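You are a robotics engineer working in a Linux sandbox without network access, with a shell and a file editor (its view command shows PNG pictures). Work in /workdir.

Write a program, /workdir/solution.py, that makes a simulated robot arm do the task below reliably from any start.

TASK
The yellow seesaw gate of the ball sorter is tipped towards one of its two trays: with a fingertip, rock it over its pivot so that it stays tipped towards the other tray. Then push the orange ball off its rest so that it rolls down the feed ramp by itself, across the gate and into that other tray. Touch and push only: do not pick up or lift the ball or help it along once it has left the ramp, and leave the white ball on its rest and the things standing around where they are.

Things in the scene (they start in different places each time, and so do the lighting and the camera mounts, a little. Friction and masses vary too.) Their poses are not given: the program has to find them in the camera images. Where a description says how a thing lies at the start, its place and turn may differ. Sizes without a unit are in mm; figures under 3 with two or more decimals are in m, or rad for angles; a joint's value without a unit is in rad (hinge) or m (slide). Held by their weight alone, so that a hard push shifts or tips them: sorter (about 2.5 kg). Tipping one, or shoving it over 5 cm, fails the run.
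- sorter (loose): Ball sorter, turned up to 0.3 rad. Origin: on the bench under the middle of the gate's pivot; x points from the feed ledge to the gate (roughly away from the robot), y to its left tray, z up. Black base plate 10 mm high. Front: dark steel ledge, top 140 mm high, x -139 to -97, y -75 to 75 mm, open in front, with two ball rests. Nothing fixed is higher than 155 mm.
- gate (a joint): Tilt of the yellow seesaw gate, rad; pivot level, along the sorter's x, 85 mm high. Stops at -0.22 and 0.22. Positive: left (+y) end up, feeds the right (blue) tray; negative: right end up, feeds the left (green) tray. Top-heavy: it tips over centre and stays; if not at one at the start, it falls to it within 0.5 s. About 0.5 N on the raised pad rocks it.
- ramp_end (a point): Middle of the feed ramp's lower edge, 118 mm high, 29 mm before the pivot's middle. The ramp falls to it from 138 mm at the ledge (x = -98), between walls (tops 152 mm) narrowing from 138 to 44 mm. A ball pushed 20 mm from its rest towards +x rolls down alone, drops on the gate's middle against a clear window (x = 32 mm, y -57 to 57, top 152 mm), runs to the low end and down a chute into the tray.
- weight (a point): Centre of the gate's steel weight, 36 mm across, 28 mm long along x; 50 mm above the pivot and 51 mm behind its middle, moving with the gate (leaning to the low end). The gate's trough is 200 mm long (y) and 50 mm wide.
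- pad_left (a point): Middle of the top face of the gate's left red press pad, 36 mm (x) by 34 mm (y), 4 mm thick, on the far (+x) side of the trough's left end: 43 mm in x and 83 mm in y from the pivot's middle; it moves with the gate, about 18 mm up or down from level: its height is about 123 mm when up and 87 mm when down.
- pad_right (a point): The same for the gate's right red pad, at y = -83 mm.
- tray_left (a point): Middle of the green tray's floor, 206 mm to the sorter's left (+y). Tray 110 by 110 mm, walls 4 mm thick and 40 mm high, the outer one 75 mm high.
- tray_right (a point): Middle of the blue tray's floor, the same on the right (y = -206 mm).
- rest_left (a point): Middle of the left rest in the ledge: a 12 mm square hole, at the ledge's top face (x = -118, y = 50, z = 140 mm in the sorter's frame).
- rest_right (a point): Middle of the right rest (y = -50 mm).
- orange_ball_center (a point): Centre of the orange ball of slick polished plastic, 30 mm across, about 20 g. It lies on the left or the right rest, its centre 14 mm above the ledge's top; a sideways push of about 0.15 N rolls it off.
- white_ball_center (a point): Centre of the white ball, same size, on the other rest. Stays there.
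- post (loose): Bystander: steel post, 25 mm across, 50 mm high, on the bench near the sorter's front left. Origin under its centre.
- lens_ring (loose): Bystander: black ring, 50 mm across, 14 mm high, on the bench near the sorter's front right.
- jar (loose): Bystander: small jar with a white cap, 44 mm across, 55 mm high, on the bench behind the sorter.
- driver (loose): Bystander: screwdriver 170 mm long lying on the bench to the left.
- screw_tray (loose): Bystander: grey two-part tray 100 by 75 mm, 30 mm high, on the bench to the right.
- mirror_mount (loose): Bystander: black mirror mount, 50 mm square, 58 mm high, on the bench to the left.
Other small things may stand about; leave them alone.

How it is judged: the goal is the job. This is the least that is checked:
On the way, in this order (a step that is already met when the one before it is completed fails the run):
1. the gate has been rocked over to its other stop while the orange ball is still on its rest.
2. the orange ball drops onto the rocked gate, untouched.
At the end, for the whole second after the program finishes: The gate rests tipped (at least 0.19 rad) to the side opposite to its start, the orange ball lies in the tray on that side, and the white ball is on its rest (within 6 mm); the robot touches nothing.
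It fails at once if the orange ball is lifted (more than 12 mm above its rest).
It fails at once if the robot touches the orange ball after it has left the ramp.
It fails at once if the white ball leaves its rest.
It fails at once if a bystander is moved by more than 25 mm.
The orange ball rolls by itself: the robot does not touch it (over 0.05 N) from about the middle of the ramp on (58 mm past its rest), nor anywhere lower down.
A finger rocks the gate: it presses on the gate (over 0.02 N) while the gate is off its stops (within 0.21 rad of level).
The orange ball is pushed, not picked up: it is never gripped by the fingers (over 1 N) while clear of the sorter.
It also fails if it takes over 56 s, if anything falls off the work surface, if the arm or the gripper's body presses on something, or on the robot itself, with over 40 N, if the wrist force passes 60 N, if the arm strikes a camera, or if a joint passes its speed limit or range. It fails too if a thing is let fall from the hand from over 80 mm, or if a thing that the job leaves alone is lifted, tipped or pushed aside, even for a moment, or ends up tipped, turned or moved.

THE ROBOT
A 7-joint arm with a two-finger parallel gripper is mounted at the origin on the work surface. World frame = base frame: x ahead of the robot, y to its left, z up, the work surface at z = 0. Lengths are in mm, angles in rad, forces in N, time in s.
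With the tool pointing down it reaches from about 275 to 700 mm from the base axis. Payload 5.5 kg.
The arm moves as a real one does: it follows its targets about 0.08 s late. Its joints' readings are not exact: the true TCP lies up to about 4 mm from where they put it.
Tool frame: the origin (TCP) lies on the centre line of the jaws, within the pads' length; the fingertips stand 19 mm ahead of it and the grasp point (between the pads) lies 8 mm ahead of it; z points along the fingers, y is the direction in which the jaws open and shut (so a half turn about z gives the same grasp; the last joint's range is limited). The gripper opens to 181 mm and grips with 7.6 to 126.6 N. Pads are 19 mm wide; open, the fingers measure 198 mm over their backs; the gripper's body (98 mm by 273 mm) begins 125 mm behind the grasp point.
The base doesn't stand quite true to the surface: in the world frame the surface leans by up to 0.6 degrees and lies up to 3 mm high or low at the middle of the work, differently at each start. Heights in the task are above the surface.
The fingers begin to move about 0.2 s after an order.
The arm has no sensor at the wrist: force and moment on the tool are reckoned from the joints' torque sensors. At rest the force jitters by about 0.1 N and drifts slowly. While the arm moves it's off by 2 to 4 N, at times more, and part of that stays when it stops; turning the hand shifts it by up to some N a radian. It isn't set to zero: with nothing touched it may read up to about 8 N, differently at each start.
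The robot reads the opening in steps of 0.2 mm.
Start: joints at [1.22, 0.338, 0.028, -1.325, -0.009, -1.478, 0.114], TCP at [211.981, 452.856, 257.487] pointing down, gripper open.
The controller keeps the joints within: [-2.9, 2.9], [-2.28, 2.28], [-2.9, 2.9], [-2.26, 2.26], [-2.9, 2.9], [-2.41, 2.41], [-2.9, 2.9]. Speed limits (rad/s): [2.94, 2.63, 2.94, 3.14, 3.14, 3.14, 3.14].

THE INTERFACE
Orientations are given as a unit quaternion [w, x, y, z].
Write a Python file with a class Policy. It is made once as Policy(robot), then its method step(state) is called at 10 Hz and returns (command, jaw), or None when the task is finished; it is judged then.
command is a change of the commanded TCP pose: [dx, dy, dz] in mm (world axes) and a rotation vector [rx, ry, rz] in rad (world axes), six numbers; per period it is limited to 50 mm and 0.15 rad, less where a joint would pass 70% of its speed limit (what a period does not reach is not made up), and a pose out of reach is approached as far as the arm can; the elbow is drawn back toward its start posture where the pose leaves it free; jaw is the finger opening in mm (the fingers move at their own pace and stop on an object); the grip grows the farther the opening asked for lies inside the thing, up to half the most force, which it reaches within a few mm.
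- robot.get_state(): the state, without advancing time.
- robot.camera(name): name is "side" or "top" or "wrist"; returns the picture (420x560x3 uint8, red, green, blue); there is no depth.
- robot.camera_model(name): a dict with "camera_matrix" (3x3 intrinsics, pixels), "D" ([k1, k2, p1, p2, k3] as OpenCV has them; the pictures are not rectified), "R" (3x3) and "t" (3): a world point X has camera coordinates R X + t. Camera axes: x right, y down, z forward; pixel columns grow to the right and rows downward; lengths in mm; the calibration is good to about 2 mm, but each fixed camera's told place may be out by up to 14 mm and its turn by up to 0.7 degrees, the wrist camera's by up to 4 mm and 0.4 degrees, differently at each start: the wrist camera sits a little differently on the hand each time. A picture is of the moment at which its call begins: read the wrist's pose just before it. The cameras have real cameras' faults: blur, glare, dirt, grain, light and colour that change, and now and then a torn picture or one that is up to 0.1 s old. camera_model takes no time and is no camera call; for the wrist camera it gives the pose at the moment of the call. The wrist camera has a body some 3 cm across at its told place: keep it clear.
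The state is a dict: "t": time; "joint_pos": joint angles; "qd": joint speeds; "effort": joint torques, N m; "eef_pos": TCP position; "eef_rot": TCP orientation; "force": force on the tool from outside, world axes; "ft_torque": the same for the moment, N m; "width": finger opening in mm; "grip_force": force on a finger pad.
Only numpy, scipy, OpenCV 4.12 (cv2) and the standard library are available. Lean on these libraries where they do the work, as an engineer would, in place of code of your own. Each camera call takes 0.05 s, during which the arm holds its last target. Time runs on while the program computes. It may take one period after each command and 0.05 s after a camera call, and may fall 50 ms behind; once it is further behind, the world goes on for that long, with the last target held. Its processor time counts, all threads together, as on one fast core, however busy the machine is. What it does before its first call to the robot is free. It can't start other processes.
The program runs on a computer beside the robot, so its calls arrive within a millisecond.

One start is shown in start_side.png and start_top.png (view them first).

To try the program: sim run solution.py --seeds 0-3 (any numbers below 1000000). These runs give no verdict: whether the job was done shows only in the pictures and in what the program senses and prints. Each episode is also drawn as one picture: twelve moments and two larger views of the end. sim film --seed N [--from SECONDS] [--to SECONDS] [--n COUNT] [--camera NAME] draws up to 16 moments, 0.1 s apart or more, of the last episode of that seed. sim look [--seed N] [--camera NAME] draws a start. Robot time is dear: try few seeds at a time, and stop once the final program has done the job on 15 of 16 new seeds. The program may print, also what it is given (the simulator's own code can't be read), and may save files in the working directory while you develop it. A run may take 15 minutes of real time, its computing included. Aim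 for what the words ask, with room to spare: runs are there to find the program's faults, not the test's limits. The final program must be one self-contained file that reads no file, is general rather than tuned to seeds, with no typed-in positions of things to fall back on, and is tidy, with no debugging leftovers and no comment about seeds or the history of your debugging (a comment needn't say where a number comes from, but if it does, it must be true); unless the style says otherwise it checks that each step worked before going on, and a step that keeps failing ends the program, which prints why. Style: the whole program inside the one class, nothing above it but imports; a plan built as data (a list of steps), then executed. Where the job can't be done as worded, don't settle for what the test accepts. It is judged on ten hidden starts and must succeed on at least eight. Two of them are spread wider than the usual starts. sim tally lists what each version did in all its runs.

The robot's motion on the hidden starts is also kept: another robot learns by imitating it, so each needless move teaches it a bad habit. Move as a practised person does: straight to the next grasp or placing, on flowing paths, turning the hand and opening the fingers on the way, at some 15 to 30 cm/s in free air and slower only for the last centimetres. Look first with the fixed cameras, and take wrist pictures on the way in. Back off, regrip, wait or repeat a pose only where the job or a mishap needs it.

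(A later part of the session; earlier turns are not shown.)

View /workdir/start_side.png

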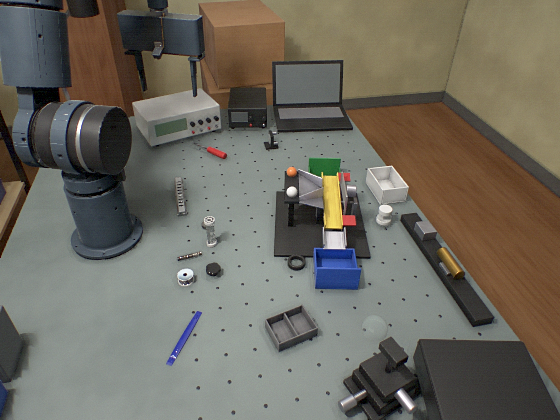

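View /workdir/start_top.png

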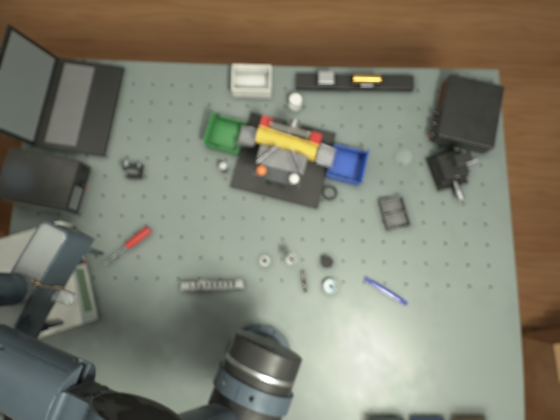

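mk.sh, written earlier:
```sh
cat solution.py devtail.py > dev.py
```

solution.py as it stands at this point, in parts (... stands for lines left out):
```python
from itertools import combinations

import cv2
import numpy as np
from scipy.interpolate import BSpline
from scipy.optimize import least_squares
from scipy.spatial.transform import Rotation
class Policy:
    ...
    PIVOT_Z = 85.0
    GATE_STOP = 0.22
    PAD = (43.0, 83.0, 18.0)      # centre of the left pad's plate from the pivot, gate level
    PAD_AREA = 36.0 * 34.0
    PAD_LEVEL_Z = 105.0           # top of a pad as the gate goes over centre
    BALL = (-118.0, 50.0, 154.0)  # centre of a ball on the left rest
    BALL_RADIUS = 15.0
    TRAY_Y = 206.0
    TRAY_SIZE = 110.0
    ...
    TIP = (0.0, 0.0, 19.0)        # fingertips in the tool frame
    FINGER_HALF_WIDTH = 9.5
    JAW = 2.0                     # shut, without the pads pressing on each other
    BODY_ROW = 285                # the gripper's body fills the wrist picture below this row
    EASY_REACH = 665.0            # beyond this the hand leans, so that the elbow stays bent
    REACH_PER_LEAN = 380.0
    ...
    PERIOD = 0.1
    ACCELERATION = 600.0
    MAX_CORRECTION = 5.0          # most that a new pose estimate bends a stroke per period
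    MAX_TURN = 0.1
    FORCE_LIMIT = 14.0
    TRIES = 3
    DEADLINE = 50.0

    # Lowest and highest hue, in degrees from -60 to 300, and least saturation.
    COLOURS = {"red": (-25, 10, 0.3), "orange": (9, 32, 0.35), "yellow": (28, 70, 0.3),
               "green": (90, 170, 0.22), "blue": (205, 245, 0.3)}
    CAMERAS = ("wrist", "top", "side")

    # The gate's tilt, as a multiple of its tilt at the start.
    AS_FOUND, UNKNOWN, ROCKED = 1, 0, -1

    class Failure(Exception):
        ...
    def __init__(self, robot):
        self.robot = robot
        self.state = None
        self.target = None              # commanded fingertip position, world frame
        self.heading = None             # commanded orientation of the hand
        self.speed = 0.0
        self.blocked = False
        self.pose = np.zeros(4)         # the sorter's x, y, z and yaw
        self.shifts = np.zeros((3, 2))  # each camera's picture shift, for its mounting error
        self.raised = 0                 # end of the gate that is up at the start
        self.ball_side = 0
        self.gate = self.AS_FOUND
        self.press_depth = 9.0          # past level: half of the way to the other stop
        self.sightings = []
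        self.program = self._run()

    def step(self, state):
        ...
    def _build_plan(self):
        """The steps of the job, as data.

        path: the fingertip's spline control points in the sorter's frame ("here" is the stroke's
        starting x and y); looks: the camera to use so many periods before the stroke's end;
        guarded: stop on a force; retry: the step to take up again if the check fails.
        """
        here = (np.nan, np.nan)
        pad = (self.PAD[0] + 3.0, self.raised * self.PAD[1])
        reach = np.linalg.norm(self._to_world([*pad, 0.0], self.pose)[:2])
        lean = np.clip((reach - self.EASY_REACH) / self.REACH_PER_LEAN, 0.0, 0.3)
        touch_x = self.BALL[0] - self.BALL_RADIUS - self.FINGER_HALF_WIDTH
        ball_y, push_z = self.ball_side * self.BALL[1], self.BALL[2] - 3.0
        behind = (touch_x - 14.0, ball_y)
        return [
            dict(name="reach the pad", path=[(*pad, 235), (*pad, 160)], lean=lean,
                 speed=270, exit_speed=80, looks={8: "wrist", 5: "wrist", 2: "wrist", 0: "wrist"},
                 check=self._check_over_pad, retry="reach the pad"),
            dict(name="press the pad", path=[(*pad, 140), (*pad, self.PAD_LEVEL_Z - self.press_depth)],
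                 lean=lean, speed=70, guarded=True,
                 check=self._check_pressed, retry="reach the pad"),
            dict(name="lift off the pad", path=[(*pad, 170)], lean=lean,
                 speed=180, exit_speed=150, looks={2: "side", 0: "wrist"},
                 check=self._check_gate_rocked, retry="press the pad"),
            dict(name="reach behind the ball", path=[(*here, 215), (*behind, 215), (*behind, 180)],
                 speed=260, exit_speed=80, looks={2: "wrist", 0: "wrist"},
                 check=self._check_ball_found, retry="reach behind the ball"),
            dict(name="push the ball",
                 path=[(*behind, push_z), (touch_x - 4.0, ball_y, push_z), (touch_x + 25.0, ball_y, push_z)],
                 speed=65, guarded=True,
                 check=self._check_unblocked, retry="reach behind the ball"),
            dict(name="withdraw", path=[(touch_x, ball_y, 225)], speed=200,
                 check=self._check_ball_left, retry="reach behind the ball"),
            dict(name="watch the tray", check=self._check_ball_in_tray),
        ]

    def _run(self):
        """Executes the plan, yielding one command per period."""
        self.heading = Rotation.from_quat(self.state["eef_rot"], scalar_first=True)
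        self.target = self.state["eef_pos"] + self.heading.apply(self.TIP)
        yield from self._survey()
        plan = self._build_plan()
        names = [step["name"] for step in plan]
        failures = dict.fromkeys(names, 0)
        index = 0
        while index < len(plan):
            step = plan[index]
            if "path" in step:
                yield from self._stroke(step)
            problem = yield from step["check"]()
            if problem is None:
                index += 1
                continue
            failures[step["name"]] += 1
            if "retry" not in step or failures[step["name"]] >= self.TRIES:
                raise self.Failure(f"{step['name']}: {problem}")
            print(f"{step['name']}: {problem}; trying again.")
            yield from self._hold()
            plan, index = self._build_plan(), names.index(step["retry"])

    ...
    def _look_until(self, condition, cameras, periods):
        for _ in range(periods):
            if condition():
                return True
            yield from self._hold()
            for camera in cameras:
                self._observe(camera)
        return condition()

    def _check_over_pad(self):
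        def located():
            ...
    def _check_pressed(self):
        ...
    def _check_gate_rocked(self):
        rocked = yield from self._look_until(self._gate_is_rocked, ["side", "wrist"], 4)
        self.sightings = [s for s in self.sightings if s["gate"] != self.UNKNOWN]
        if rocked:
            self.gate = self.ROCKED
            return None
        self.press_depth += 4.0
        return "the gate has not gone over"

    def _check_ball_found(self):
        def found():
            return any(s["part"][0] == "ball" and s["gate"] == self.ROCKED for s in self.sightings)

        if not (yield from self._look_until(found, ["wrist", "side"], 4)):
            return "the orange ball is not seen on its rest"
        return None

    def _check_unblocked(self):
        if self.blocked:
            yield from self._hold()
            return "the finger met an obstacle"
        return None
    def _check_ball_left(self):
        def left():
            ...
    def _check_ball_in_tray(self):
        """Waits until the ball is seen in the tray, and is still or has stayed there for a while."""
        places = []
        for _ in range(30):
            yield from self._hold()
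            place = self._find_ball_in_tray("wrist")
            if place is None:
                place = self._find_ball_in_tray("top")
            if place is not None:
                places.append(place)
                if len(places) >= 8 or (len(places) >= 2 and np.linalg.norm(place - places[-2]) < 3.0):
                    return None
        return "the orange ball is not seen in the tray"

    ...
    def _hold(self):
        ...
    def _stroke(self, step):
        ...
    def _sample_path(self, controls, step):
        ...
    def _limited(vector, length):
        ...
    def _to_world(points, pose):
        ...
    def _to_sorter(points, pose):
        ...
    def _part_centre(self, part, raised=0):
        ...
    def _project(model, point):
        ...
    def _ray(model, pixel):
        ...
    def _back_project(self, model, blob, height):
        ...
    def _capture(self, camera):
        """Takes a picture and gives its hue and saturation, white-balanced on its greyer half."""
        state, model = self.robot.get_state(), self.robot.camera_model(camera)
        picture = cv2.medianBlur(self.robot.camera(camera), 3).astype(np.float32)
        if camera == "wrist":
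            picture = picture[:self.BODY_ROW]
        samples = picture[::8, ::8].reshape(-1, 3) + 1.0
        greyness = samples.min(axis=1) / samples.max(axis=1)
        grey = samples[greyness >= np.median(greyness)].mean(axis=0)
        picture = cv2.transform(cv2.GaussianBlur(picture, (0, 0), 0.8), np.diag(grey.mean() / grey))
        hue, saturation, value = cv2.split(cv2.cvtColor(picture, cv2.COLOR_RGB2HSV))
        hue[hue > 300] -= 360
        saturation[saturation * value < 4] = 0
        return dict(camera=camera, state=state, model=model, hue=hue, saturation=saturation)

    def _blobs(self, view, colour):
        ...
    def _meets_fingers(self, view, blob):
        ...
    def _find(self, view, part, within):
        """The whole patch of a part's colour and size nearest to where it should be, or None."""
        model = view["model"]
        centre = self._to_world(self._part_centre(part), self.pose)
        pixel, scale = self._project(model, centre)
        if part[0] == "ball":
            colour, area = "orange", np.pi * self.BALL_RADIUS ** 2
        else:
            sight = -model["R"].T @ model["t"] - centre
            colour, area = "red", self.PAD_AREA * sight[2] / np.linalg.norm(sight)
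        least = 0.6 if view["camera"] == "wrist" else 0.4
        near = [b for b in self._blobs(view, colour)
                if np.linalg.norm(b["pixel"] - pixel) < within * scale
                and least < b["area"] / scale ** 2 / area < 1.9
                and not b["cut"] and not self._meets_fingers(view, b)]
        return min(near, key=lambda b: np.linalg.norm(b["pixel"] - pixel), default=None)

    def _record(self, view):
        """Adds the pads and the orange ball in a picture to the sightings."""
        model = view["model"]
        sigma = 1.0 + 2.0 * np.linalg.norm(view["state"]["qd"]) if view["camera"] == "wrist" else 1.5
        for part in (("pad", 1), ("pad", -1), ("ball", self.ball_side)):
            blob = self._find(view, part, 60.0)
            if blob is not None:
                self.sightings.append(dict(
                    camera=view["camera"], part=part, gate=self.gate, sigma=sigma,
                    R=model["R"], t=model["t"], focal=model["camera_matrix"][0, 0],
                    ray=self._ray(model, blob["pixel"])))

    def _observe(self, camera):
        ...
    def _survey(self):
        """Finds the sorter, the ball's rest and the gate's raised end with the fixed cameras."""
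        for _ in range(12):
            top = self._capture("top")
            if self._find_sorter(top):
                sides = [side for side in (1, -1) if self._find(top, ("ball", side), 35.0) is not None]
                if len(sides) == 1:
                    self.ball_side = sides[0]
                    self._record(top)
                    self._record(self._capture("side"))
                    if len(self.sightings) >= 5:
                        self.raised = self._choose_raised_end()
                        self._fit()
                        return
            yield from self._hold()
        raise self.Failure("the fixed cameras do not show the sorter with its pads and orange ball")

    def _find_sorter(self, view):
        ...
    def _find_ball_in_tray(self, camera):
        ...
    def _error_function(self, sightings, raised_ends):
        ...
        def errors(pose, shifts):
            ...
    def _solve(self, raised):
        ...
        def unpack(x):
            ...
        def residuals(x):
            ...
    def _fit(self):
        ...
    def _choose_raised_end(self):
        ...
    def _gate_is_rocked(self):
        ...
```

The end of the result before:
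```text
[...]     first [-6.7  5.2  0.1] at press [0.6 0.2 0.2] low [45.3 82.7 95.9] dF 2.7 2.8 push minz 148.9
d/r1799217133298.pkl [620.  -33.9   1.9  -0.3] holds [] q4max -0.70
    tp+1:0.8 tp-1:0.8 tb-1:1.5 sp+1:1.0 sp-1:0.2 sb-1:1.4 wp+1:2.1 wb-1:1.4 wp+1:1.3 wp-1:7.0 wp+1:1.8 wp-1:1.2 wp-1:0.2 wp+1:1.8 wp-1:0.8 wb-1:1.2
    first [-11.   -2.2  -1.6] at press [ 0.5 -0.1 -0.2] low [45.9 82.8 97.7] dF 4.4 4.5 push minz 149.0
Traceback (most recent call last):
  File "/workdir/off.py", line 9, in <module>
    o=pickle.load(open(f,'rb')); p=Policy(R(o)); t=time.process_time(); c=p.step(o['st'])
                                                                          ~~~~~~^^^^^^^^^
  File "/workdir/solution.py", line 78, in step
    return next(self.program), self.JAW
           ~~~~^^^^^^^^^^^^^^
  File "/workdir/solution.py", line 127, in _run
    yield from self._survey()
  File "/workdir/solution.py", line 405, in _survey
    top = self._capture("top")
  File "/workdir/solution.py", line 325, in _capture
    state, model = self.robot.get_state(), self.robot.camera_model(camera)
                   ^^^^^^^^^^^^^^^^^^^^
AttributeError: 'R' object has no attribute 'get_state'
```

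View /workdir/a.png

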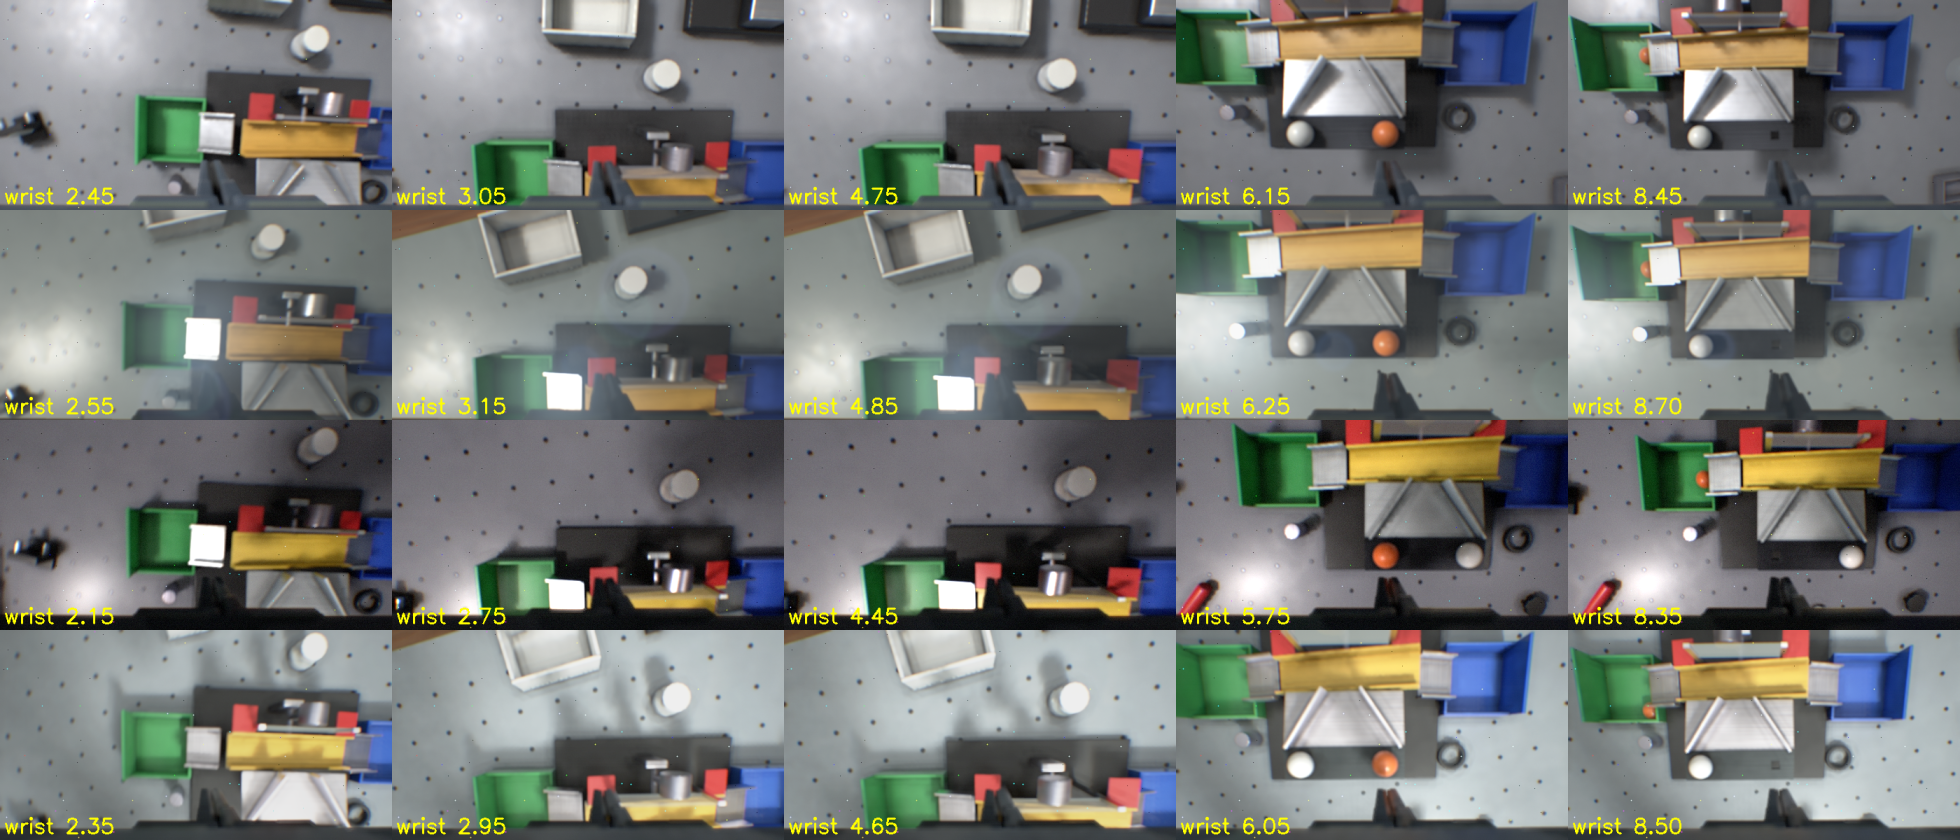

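```bash
cd /workdir; python3 - <<'E'
s=open('solution.py').read()
def rep(a,b):
    global s
    assert s.count(a)==1,a
    s=s.replace(a,b)
rep("from itertools","from collections import Counter\nfrom itertools")
rep("        self.press_depth = 9.0          # past level: half of the way to the other stop\n","        self.failures = Counter()       # failed checks, by step name\n")
rep("        self.press_depth += 4.0\n","")
rep("        touch_x = self.BALL[0]","        # Half of the way from level to the other stop; deeper if the gate has failed to go over.\n        press_z = self.PAD_LEVEL_Z - 9.0 - 4.0 * self.failures[\"lift off the pad\"]\n        touch_x = self.BALL[0]")
rep("""path=[(*pad, 140), (*pad, self.PAD_LEVEL_Z - self.press_depth)],
                 lean=lean, speed=70, guarded=True,""","""path=[(*pad, 140), (*pad, press_z)], lean=lean,
                 speed=70, guarded=True,""")
rep("""        return [
            dict(name="reach the pad\"""","""        # The chute's lip can hide the ball: only then does the hand go over for a closer look.
        closer = [(-70.0, self.raised * self.TRAY_Y, 225)] if self.failures["watch the tray"] else []
        return [
            dict(name="reach the pad\"""")
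rep("""dict(name="watch the tray", check=self._check_ball_in_tray),""","""dict(name="watch the tray", path=closer, speed=250,
                 check=self._check_ball_in_tray, retry="watch the tray"),""")
rep("        failures = dict.fromkeys(names, 0)\n","")
rep('if "path" in step:','if step["path"]:')
rep("""            failures[step["name"]] += 1
            if "retry" not in step or failures[step["name"]] >= self.TRIES:""","""            self.failures[step["name"]] += 1
            if self.failures[step["name"]] >= self.TRIES:""")
rep("""        for _ in range(30):
            yield from self._hold()""","""        for _ in range(14):
            yield from self._hold()""")
rep("""        return "the orange ball is not seen in the tray\"""","""        return "the orange ball is not seen lying in the tray\"""")
rep("len(places) >= 8","len(places) >= 6")
rep("""        if not (yield from self._look_until(found, ["wrist", "side"], 4)):
            return "the orange ball is not seen on its rest"
        return None
""","""        if (yield from self._look_until(found, ["wrist", "side"], 4)):
            return None
        self.sightings = [s for s in self.sightings if s["part"][0] != "ball"]
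        self.ball_side = self._find_ball_side(self._capture("wrist")) or self.ball_side
        return "the orange ball is not seen on its rest"
""")
rep("""        near = [b for b in self._blobs(view, colour)
                if np.linalg.norm(b["pixel"] - pixel) < within * scale
                and least < b["area"] / scale ** 2 / area < 1.9
                and not b["cut"] and not self._meets_fingers(view, b)]
        return min(near, key=lambda b: np.linalg.norm(b["pixel"] - pixel), default=None)
""","""        blobs = [dict(b, miss=np.linalg.norm(b["pixel"] - pixel) / scale) for b in self._blobs(view, colour)]
        near = [b for b in blobs if b["miss"] < within and least < b["area"] / scale ** 2 / area < 1.9
                and not b["cut"] and not self._meets_fingers(view, b)]
        return min(near, key=lambda b: b["miss"], default=None)

    def _find_ball_side(self, view):
        \"\"\"The side of the rest that the orange ball is seen on, or 0.\"\"\"
        seen = [(blob["miss"], side) for side in (1, -1) if (blob := self._find(view, ("ball", side), 40.0))]
        return min(seen)[1] if seen else 0
""")
rep("self._find(view, part, 60.0)","self._find(view, part, 60.0 if self.gate == self.AS_FOUND else 35.0)")
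a=s.index("            top = self._capture(\"top\")\n"); b=s.index("            yield from self._hold()\n        raise self.Failure(\"the fixed")
s=s[:a]+'''            top, side = self._capture("top"), self._capture("side")
            if self._find_sorter(top):
                self.ball_side = self._find_ball_side(top) or self._find_ball_side(side)
                if self.ball_side:
                    self._record(top)
                    self._record(side)
                if self.ball_side and len(self.sightings) >= 5:
                    self.raised = self._choose_raised_end()
                    self._fit()
                    return
'''+s[b:]
open('solution.py','w').write(s)
E
cat > col.py <<'E'
import pickle,glob,numpy as np
from solution import Policy
np.set_printoptions(precision=2,suppress=True,linewidth=170)
import collections,sys
D=collections.defaultdict(list)
for f in sorted(glob.glob('d/r*.pkl'))[1:]:
    L=pickle.load(open(f,'rb')); P=L['st'][-1][3]
    for n,m,st,im in L['img'][:11]:
        class R:
            camera=lambda s,n:im; camera_model=lambda s,n:m; get_state=lambda s:st
        p=Policy(R()); p.pose=P; v=p._capture(n)
        for part in (('pad',1),('pad',-1),('ball',L['ball'])):
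            b=p._find(v,part,60)
            if b:
                u=b['pixel'].round().astype(int); r=2 if n!='wrist' else 6; w=np.s_[u[1]-r:u[1]+r+1,u[0]-r:u[0]+r+1]
                D[n,part[0]].append((np.median(v['hue'][w]),np.median(v['saturation'][w])))
for k,v in D.items(): print(k,len(v),np.percentile(v,[0,10,50,90,100],axis=0).T.tolist().__repr__() if 0 else np.percentile(v,[0,10,50,90,100],axis=0).T.ravel())
E
python3 col.py; sh mk.sh; sim run dev.py --seeds 6-9; python3 an.py 4
```

View /workdir/a.png

```text
('top', 'pad') 8 [-0.21  0.01  1.05  1.65  1.71  0.49  0.51  0.58  0.61  0.62]
('top', 'ball') 4 [19.44 19.85 21.34 27.37 29.73  0.39  0.43  0.56  0.6   0.61]
('side', 'pad') 10 [-0.27  0.42  1.77  2.86  2.95  0.37  0.37  0.44  0.65  0.69]
('side', 'ball') 8 [18.55 18.95 20.13 20.83 20.98  0.6   0.6   0.65  0.69  0.7 ]
('wrist', 'pad') 37 [-7.91 -3.01  0.86  1.35  1.83  0.34  0.46  0.63  0.78  0.85]
('wrist', 'ball') 6 [18.   18.12 18.93 19.98 20.09  0.58  0.58  0.63  0.74  0.76]
seed 6: ran (9.75 s)
  peaks (forces smoothed over 0.04 s; joint_speed as a share of its limit): {'wrist_N': 3.24, 'joint_speed': 0.3}
  printed:
    Done: the gate is rocked over and the orange ball lies in its tray.
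    /workdir/d/r1799217220966.pkl t=8.40 [579.91, -15.97, 4.98, -0.08] 1 1 17
seed 7: ran (9.65 s)
  peaks (forces smoothed over 0.04 s; joint_speed as a share of its limit): {'wrist_N': 3.45, 'joint_speed': 0.23}
  printed:
    Done: the gate is rocked over and the orange ball lies in its tray.
    /workdir/d/r1799217219919.pkl t=8.30 [546.11, 92.8, 6.28, 0.09] -1 1 15
seed 8: ran (9.65 s)
  peaks (forces smoothed over 0.04 s; joint_speed as a share of its limit): {'wrist_N': 3.25, 'joint_speed': 0.28}
  printed:
    Done: the gate is rocked over and the orange ball lies in its tray.
    /workdir/d/r1799217220005.pkl t=8.30 [585.6, 126.46, 3.31, 0.17] -1 1 15
seed 9: ran (9.65 s)
  peaks (forces smoothed over 0.04 s; joint_speed as a share of its limit): {'wrist_N': 3.65, 'joint_speed': 0.29}
  printed:
    Done: the gate is rocked over and the orange ball lies in its tray.
    /workdir/d/r1799217221170.pkl t=8.30 [585.29, 73.42, 2.72, 0.25] 1 1 19
seed 6 drawn, picture: /workdir/pics/film_15_6.png
seed 7 drawn, picture: /workdir/pics/film_15_7.png
seed 8 drawn, picture: /workdir/pics/film_15_8.png
seed 9 drawn, picture: /workdir/pics/film_15_9.png
4 run
d/r1799217219919.pkl [546.1  92.8   6.3   0.1] holds [] q4max -1.05
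    tp+1:1.1 tp-1:0.9 tb+1:1.4 sp-1:1.0 sb+1:1.1 wp+1:3.0 wp-1:2.3 wp+1:2.4 wp-1:3.3 wp+1:0.5 wp+1:0.6 wp+1:2.1 wp-1:1.4 wb+1:1.4
    first [-8.5  4.  -6. ] at press [ 0.9 -0.9  1.3] low [ 45.6 -83.8  97.1] dF 3.5 4.8 push minz 148.7
d/r1799217220005.pkl [585.6 126.5   3.3   0.2] holds [] q4max -0.85
    tp+1:1.6 tp-1:1.1 tb+1:1.8 sp-1:0.7 sb+1:0.9 wp+1:2.5 wp-1:2.7 wp+1:2.2 wp-1:2.1 wp+1:0.8 wp+1:0.7 wp+1:2.2 wp-1:1.4 wb+1:3.3
    first [-0.2 -9.6 -3.2] at press [ 1.2 -0.6  0.8] low [ 45.7 -83.4  96.5] dF 4.5 3.0 push minz 148.9
d/r1799217220966.pkl [579.9 -16.    5.   -0.1] holds [] q4max -0.90
    tp+1:1.0 tp-1:1.3 tb+1:1.7 sp+1:1.9 sp-1:0.7 sb+1:1.1 wp+1:4.1 wb+1:1.8 wp+1:1.3 wp-1:4.3 wp+1:2.4 wp-1:0.7 wp-1:1.2 wp+1:2.4 wp-1:0.6 wb+1:2.3
    first [ 1.2  4.8 -4.6] at press [ 0.5  0.  -0.1] low [45.5 82.5 95.6] dF 3.2 4.0 push minz 148.9
d/r1799217221170.pkl [585.3  73.4   2.7   0.3] holds [''] q4max -0.93
    tp+1:1.1 tp-1:1.0 sp-1:0.3 sb+1:0.2 tp+1:1.0 tp-1:0.8 sp-1:0.4 sb+1:0.2 wp+1:2.9 wp-1:4.1 wp-1:0.8 wp-1:0.4 wp+1:1.4 wp-1:0.4 wb+1:1.6
    first [11.6  6.3 -2.7] at press [ 0.9 -1.  -1.6] low [45.4 81.6 94.2] dF 3.3 3.6 push minz 149.1
```

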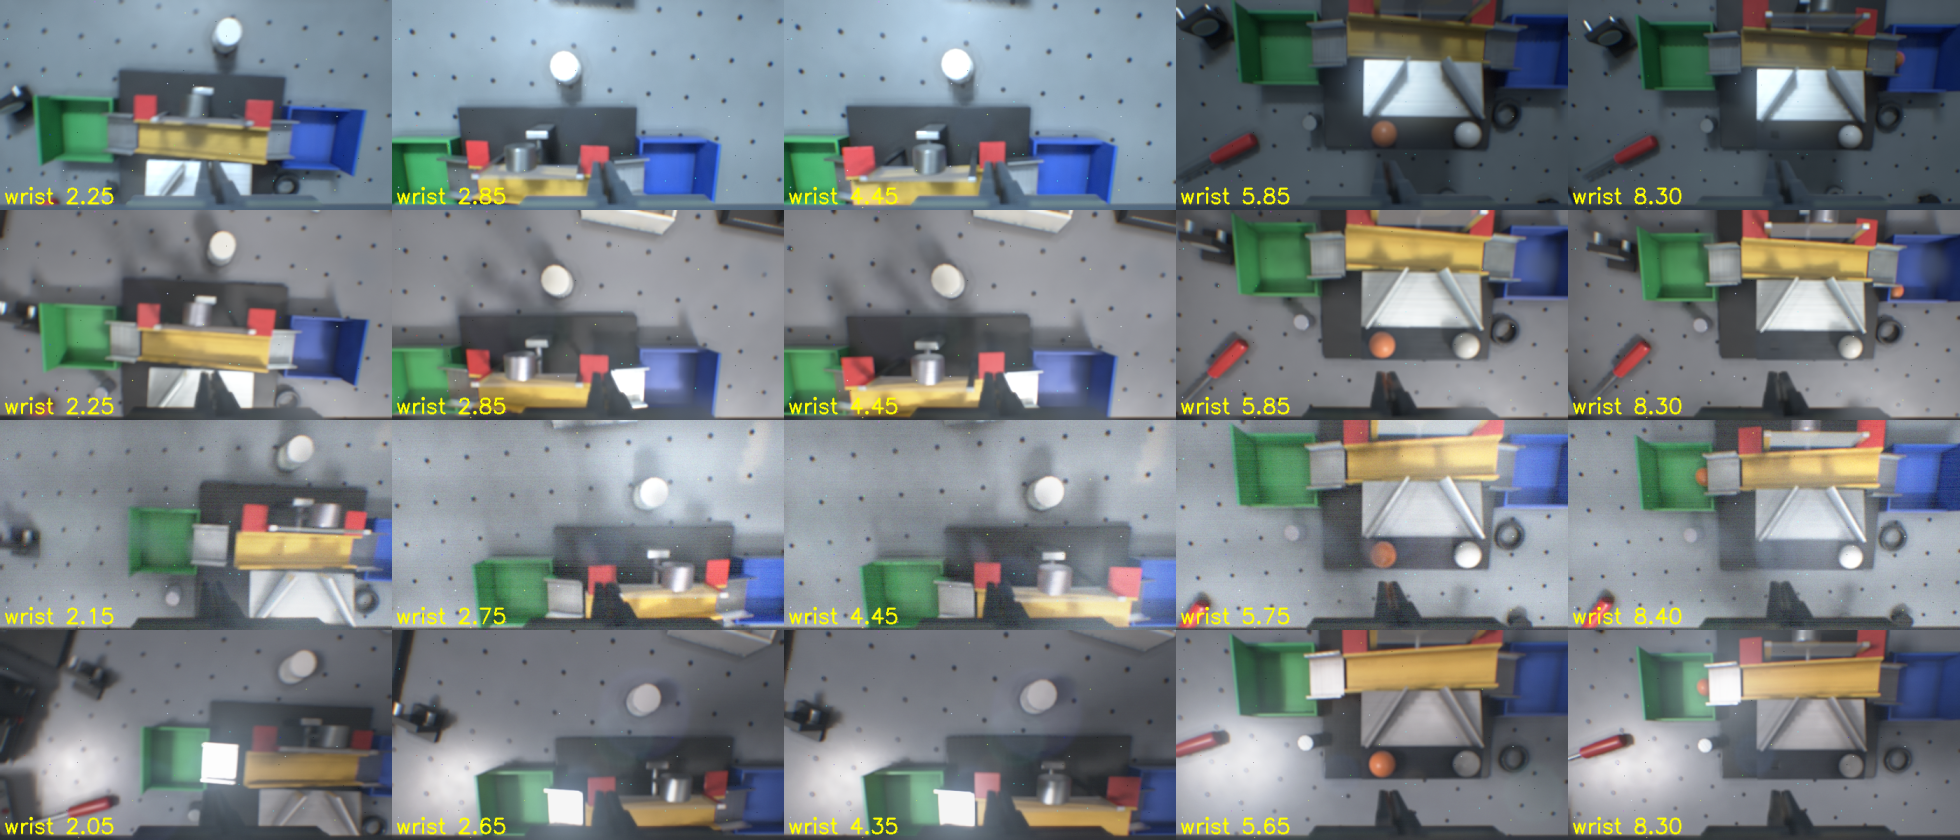

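```bash
cd /workdir; cat > touchtail.py <<'E'

_B=Policy
class Policy(_B):
    def _touch(s,xy,z0,label):
        yield from s._stroke(dict(path=[(*xy,z0)],speed=70))
        for _ in range(4): yield np.zeros(6)
        f0=s.state['force'][2]; out=[]
        for k in range(40):
            yield from s._stroke(dict(path=[(*xy,z0-0.5*(k+1))],speed=70))
            h=Rotation.from_quat(s.state['eef_rot'],scalar_first=True)
            z=s._to_sorter(s.state['eef_pos']+h.apply(s.TIP),s.pose)[2]; df=s.state['force'][2]-f0
            out.append('%.1f/%.1f'%(z,df))
            if df>7: break
        print(label,'pose z %.1f'%s.pose[2],' '.join(out[-9:]))
    def _run(s):
        s.heading = Rotation.from_quat(s.state["eef_rot"], scalar_first=True)
        s.target = s.state["eef_pos"] + s.heading.apply(s.TIP)
        yield from s._survey()
        plan=s._build_plan()
        yield from s._stroke(plan[0]); xy=plan[0]['path'][0][:2]
        yield from s._touch(xy,95,'pad(89)')
        yield from s._stroke(dict(path=[(*xy,220),(-118,0,220),(-118,0,170)],speed=200))
        yield from s._touch((-118,0),147,'ledge(140)')
        yield from s._stroke(dict(path=[(-118,0,200)],speed=200))
E
cat solution.py touchtail.py > touch.py; sim run touch.py --seeds 5-8 | grep -v drawn
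python3 - <<'E'
import pickle,cv2,numpy as np
L=pickle.load(open('/workdir/d/r1799217221170.pkl','rb'))
im=L['img'][0][3][...,::-1]; w=[x for x in pickle.load(open('/workdir/d/r1799217219919.pkl','rb'))['img'] if x[0]=='wrist']
cv2.imwrite('/workdir/a.png',np.vstack([cv2.resize(im[100:230,150:360],(1260,780),interpolation=cv2.INTER_NEAREST)]+[cv2.resize(w[k][3][120:260,70:490,::-1],None,fx=3,fy=3) for k in (1,3)]))
E
```

View /workdir/a.png

```text
seed 5: ran (11.1 s)
  peaks (forces smoothed over 0.04 s; joint_speed as a share of its limit): {'wrist_N': 20.15, 'joint_speed': 0.22}
  printed:
    pad(89) pose z 0.2 94.2/1.1 94.1/1.1 93.7/1.4 93.2/1.4 92.7/0.9 92.3/0.7 91.8/1.4 91.4/6.6 91.3/12.3
    ledge(140) pose z 0.2 145.1/0.5 144.7/0.6 144.4/0.8 144.1/1.1 143.8/1.2 143.4/1.1 142.6/0.8 141.6/1.2 141.1/20.4
    Done: the gate is rocked over and the orange ball lies in its tray.
seed 6: ran (12.0 s)
  peaks (forces smoothed over 0.04 s; joint_speed as a share of its limit): {'wrist_N': 17.49, 'joint_speed': 0.21}
  printed:
    pad(89) pose z 4.9 92.2/0.2 91.8/0.5 91.3/0.3 90.8/0.4 90.3/0.6 89.8/1.2 89.3/1.9 88.8/5.9 88.7/11.4
    ledge(140) pose z 4.9 144.1/-0.3 143.8/-0.6 143.0/-0.7 142.1/-0.2 141.4/-0.2 140.8/-0.4 140.3/-0.6 139.9/0.7 139.8/15.8
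    Done: the gate is rocked over and the orange ball lies in its tray.
seed 7: ran (13.4 s)
  peaks (forces smoothed over 0.04 s; joint_speed as a share of its limit): {'wrist_N': 17.18, 'joint_speed': 0.22}
  printed:
    pad(89) pose z 7.5 89.3/1.4 88.8/1.4 88.3/1.5 87.8/1.7 87.3/1.9 86.8/1.7 86.3/2.1 85.8/4.7 85.7/12.0
    ledge(140) pose z 7.5 139.8/0.1 139.3/0.4 138.8/0.8 138.3/1.0 137.8/0.4 137.3/0.4 136.8/0.8 136.3/2.4 136.2/17.4
    Done: the gate is rocked over and the orange ball lies in its tray.
seed 8: ran (13.1 s)
  peaks (forces smoothed over 0.04 s; joint_speed as a share of its limit): {'wrist_N': 14.43, 'joint_speed': 0.21}
  printed:
    pad(89) pose z 4.2 89.8/1.6 89.3/0.9 88.8/0.4 88.3/0.5 87.8/0.8 87.3/1.3 86.8/1.3 86.3/0.7 85.9/7.2
    ledge(140) pose z 4.2 141.3/-0.1 140.8/-0.2 140.3/-0.0 139.8/0.2 139.3/0.4 138.8/0.3 138.3/-0.1 137.8/0.6 137.6/16.1
    Done: the gate is rocked over and the orange ball lies in its tray.
4 run
```

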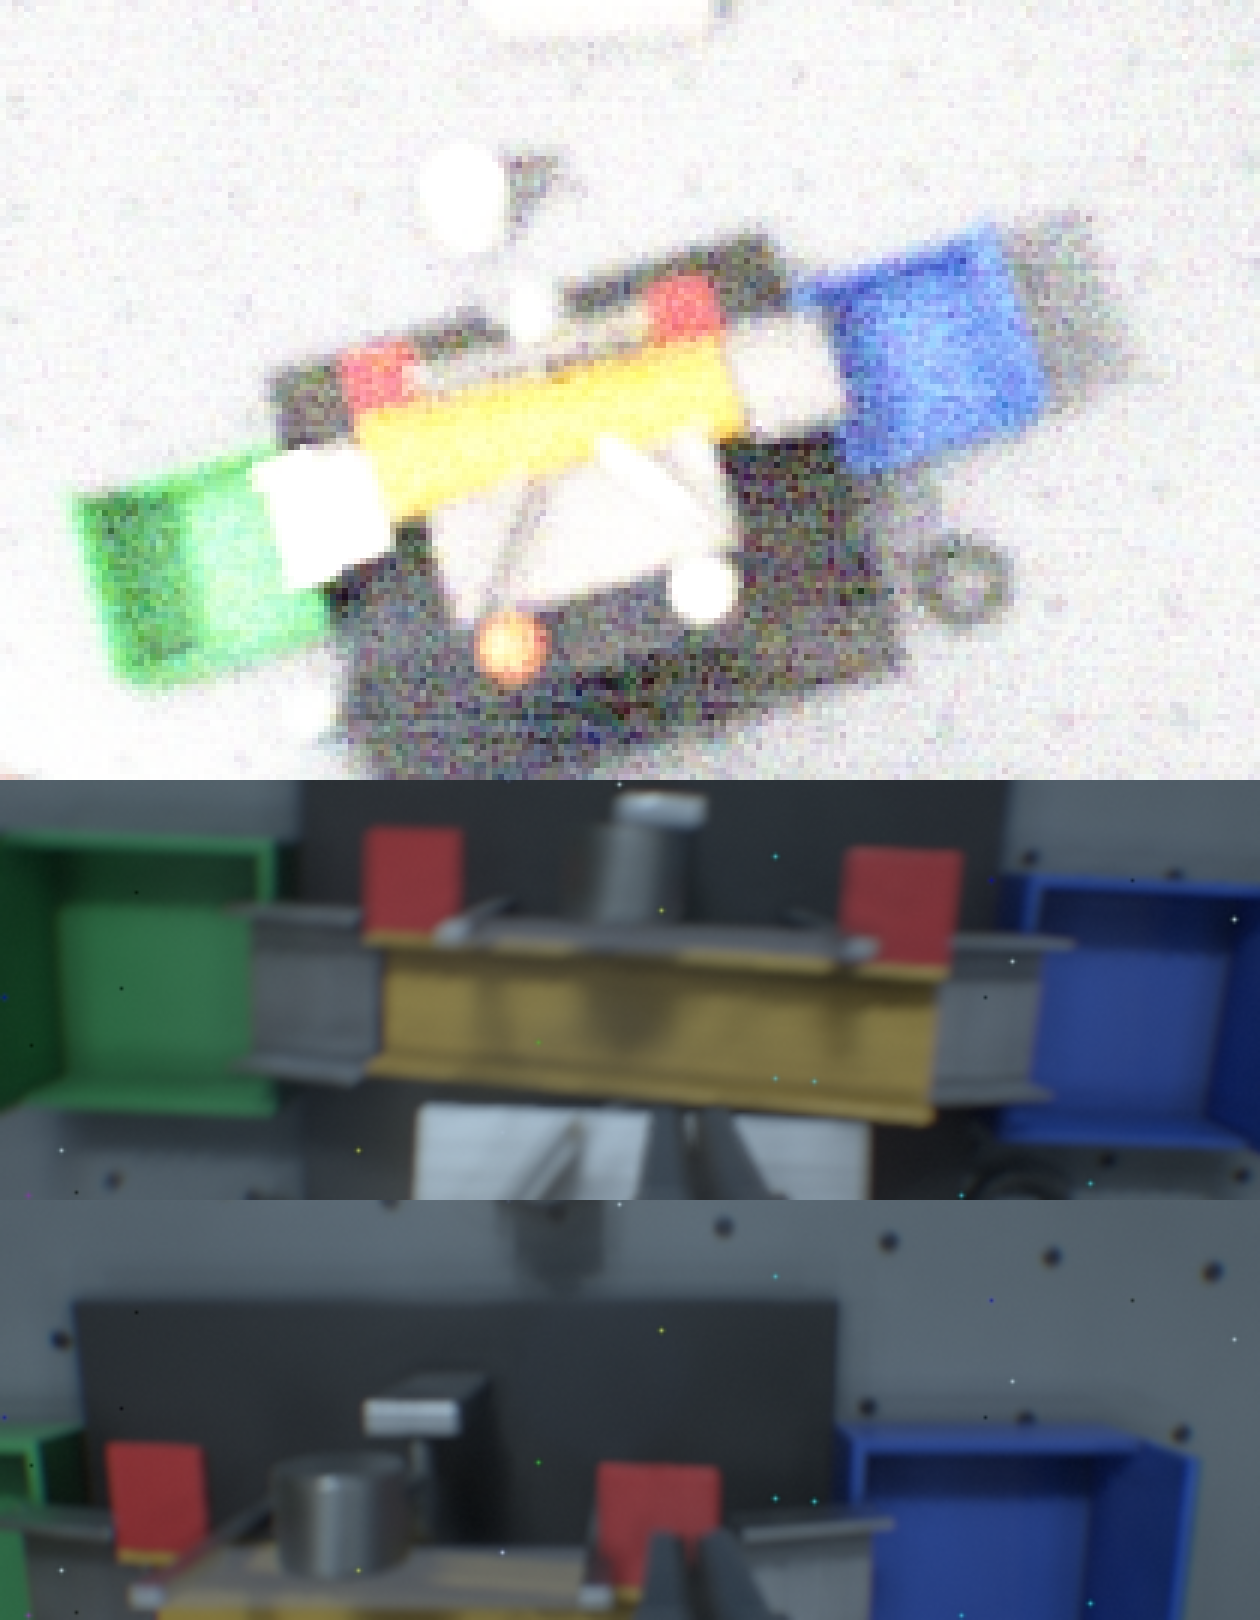

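```bash
cd /workdir; sed -i 's/"red": (-25, 10, 0.3), "orange": (9, 32, 0.35)/"red": (-25, 10, 0.27), "orange": (9, 42, 0.3)/' solution.py
time (for s in $(seq 100 139); do sim look --seed $s --camera top >/dev/null; cp pics/look_$s.png d/top_$s.png; done)
cat > lk.py <<'E'
import pickle,glob,numpy as np,cv2
from solution import Policy
np.set_printoptions(precision=2,suppress=True,linewidth=170)
o=pickle.load(open(sorted(glob.glob('d/p*.pkl'))[0],'rb')); T=[]
src=[(f,cv2.imread(f)[...,::-1].copy(),o['top'][0]) for f in sorted(glob.glob('d/top_*.png'))]
for f in sorted(glob.glob('d/r*.pkl')):
    x=pickle.load(open(f,'rb'))['img'][0]; src.append((f,x[3],x[1]))
for f,im,m in src:
    class R:
        camera=lambda s,n:im; camera_model=lambda s,n:m; get_state=lambda s:o['st']
    p=Policy(R()); v=p._capture('top'); ok=p._find_sorter(v); b=p._find_ball_side(v)
    F=[p._find(v,q,40) for q in (('pad',1),('pad',-1),('ball',1),('ball',-1))]
    u=p._project(m,p._to_world(p._part_centre(('ball',-b or 1)),p.pose))[0].round().astype(int)
    print(f[-10:],ok,p.pose,b,[None if x is None else int(x['miss']) for x in F],'white sat %.2f'%v['saturation'][u[1]-2:u[1]+3,u[0]-2:u[0]+3].max())
    c=p._project(m,p.pose[:3])[0].astype(int); im=im[...,::-1].copy()
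    for x in F:
        if x: cv2.circle(im,tuple(x['pixel'].round().astype(int)),9,(255,0,255),1)
    T.append(cv2.getRectSubPix(im,(200,130),(float(c[0]),float(c[1]+10))))
while len(T)%7:T.append(T[0]*0)
cv2.imwrite('a.png',np.vstack([np.hstack(T[i:i+7]) for i in range(0,len(T),7)]))
E
python3 lk.py
```

View /workdir/a.png

```text
840213.pkl True [607.89  22.85   0.     0.26] -1 [10, 0, None, 0] white sat 0.07
131801.pkl True [643.93 -66.01   0.     0.03] -1 [8, 1, None, 1] white sat 0.05
132536.pkl True [637.67 -63.84   0.    -0.25] -1 [13, 6, None, 1] white sat 0.07
133277.pkl True [551.42  -1.88   0.    -0.14] 1 [10, 2, 1, None] white sat 0.09
133298.pkl True [606.18 -30.24   0.    -0.26] -1 [11, 5, None, 0] white sat 0.06
219919.pkl True [544.95  94.21   0.     0.09] 1 [1, 10, 3, None] white sat 0.04
220005.pkl True [587.39 122.67   0.     0.19] 1 [2, 9, 2, None] white sat 0.10
220966.pkl True [577.84 -15.36   0.    -0.06] 1 [9, 5, 2, None] white sat 0.08
221170.pkl True [596.84  79.7    0.     0.24] 1 [9, 2, 4, None] white sat 0.02
cp: cannot stat 'pics/look_100.png': No such file or directory
cp: cannot stat 'pics/look_101.png': No such file or directory
cp: cannot stat 'pics/look_102.png': No such file or directory
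cp: cannot stat 'pics/look_103.png': No such file or directory
cp: cannot stat 'pics/look_104.png': No such file or directory
cp: cannot stat 'pics/look_105.png': No such file or directory
cp: cannot stat 'pics/look_106.png': No such file or directory
cp: cannot stat 'pics/look_107.png': No such file or directory
cp: cannot stat 'pics/look_108.png': No such file or directory
cp: cannot stat 'pics/look_109.png': No such file or directory
cp: cannot stat 'pics/look_110.png': No such file or directory
cp: cannot stat 'pics/look_111.png': No such file or directory
cp: cannot stat 'pics/look_112.png': No such file or directory
cp: cannot stat 'pics/look_113.png': No such file or directory
cp: cannot stat 'pics/look_114.png': No such file or directory
cp: cannot stat 'pics/look_115.png': No such file or directory
cp: cannot stat 'pics/look_116.png': No such file or directory
cp: cannot stat 'pics/look_117.png': No such file or directory
cp: cannot stat 'pics/look_118.png': No such file or directory
cp: cannot stat 'pics/look_119.png': No such file or directory
cp: cannot stat 'pics/look_120.png': No such file or directory
cp: cannot stat 'pics/look_121.png': No such file or directory
cp: cannot stat 'pics/look_122.png': No such file or directory
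cp: cannot stat 'pics/look_123.png': No such file or directory
cp: cannot stat 'pics/look_124.png': No such file or directory
cp: cannot stat 'pics/look_125.png': No such file or directory
cp: cannot stat 'pics/look_126.png': No such file or directory
cp: cannot stat 'pics/look_127.png': No such file or directory
cp: cannot stat 'pics/look_128.png': No such file or directory
cp: cannot stat 'pics/look_129.png': No such file or directory
cp: cannot stat 'pics/look_130.png': No such file or directory
cp: cannot stat 'pics/look_131.png': No such file or directory
cp: cannot stat 'pics/look_132.png': No such file or directory
cp: cannot stat 'pics/look_133.png': No such file or directory
cp: cannot stat 'pics/look_134.png': No such file or directory
cp: cannot stat 'pics/look_135.png': No such file or directory
cp: cannot stat 'pics/look_136.png': No such file or directory
cp: cannot stat 'pics/look_137.png': No such file or directory
cp: cannot stat 'pics/look_138.png': No such file or directory
cp: cannot stat 'pics/look_139.png': No such file or directory

real	2m52.421s
user	0m1.497s
sys	0m0.418s
```

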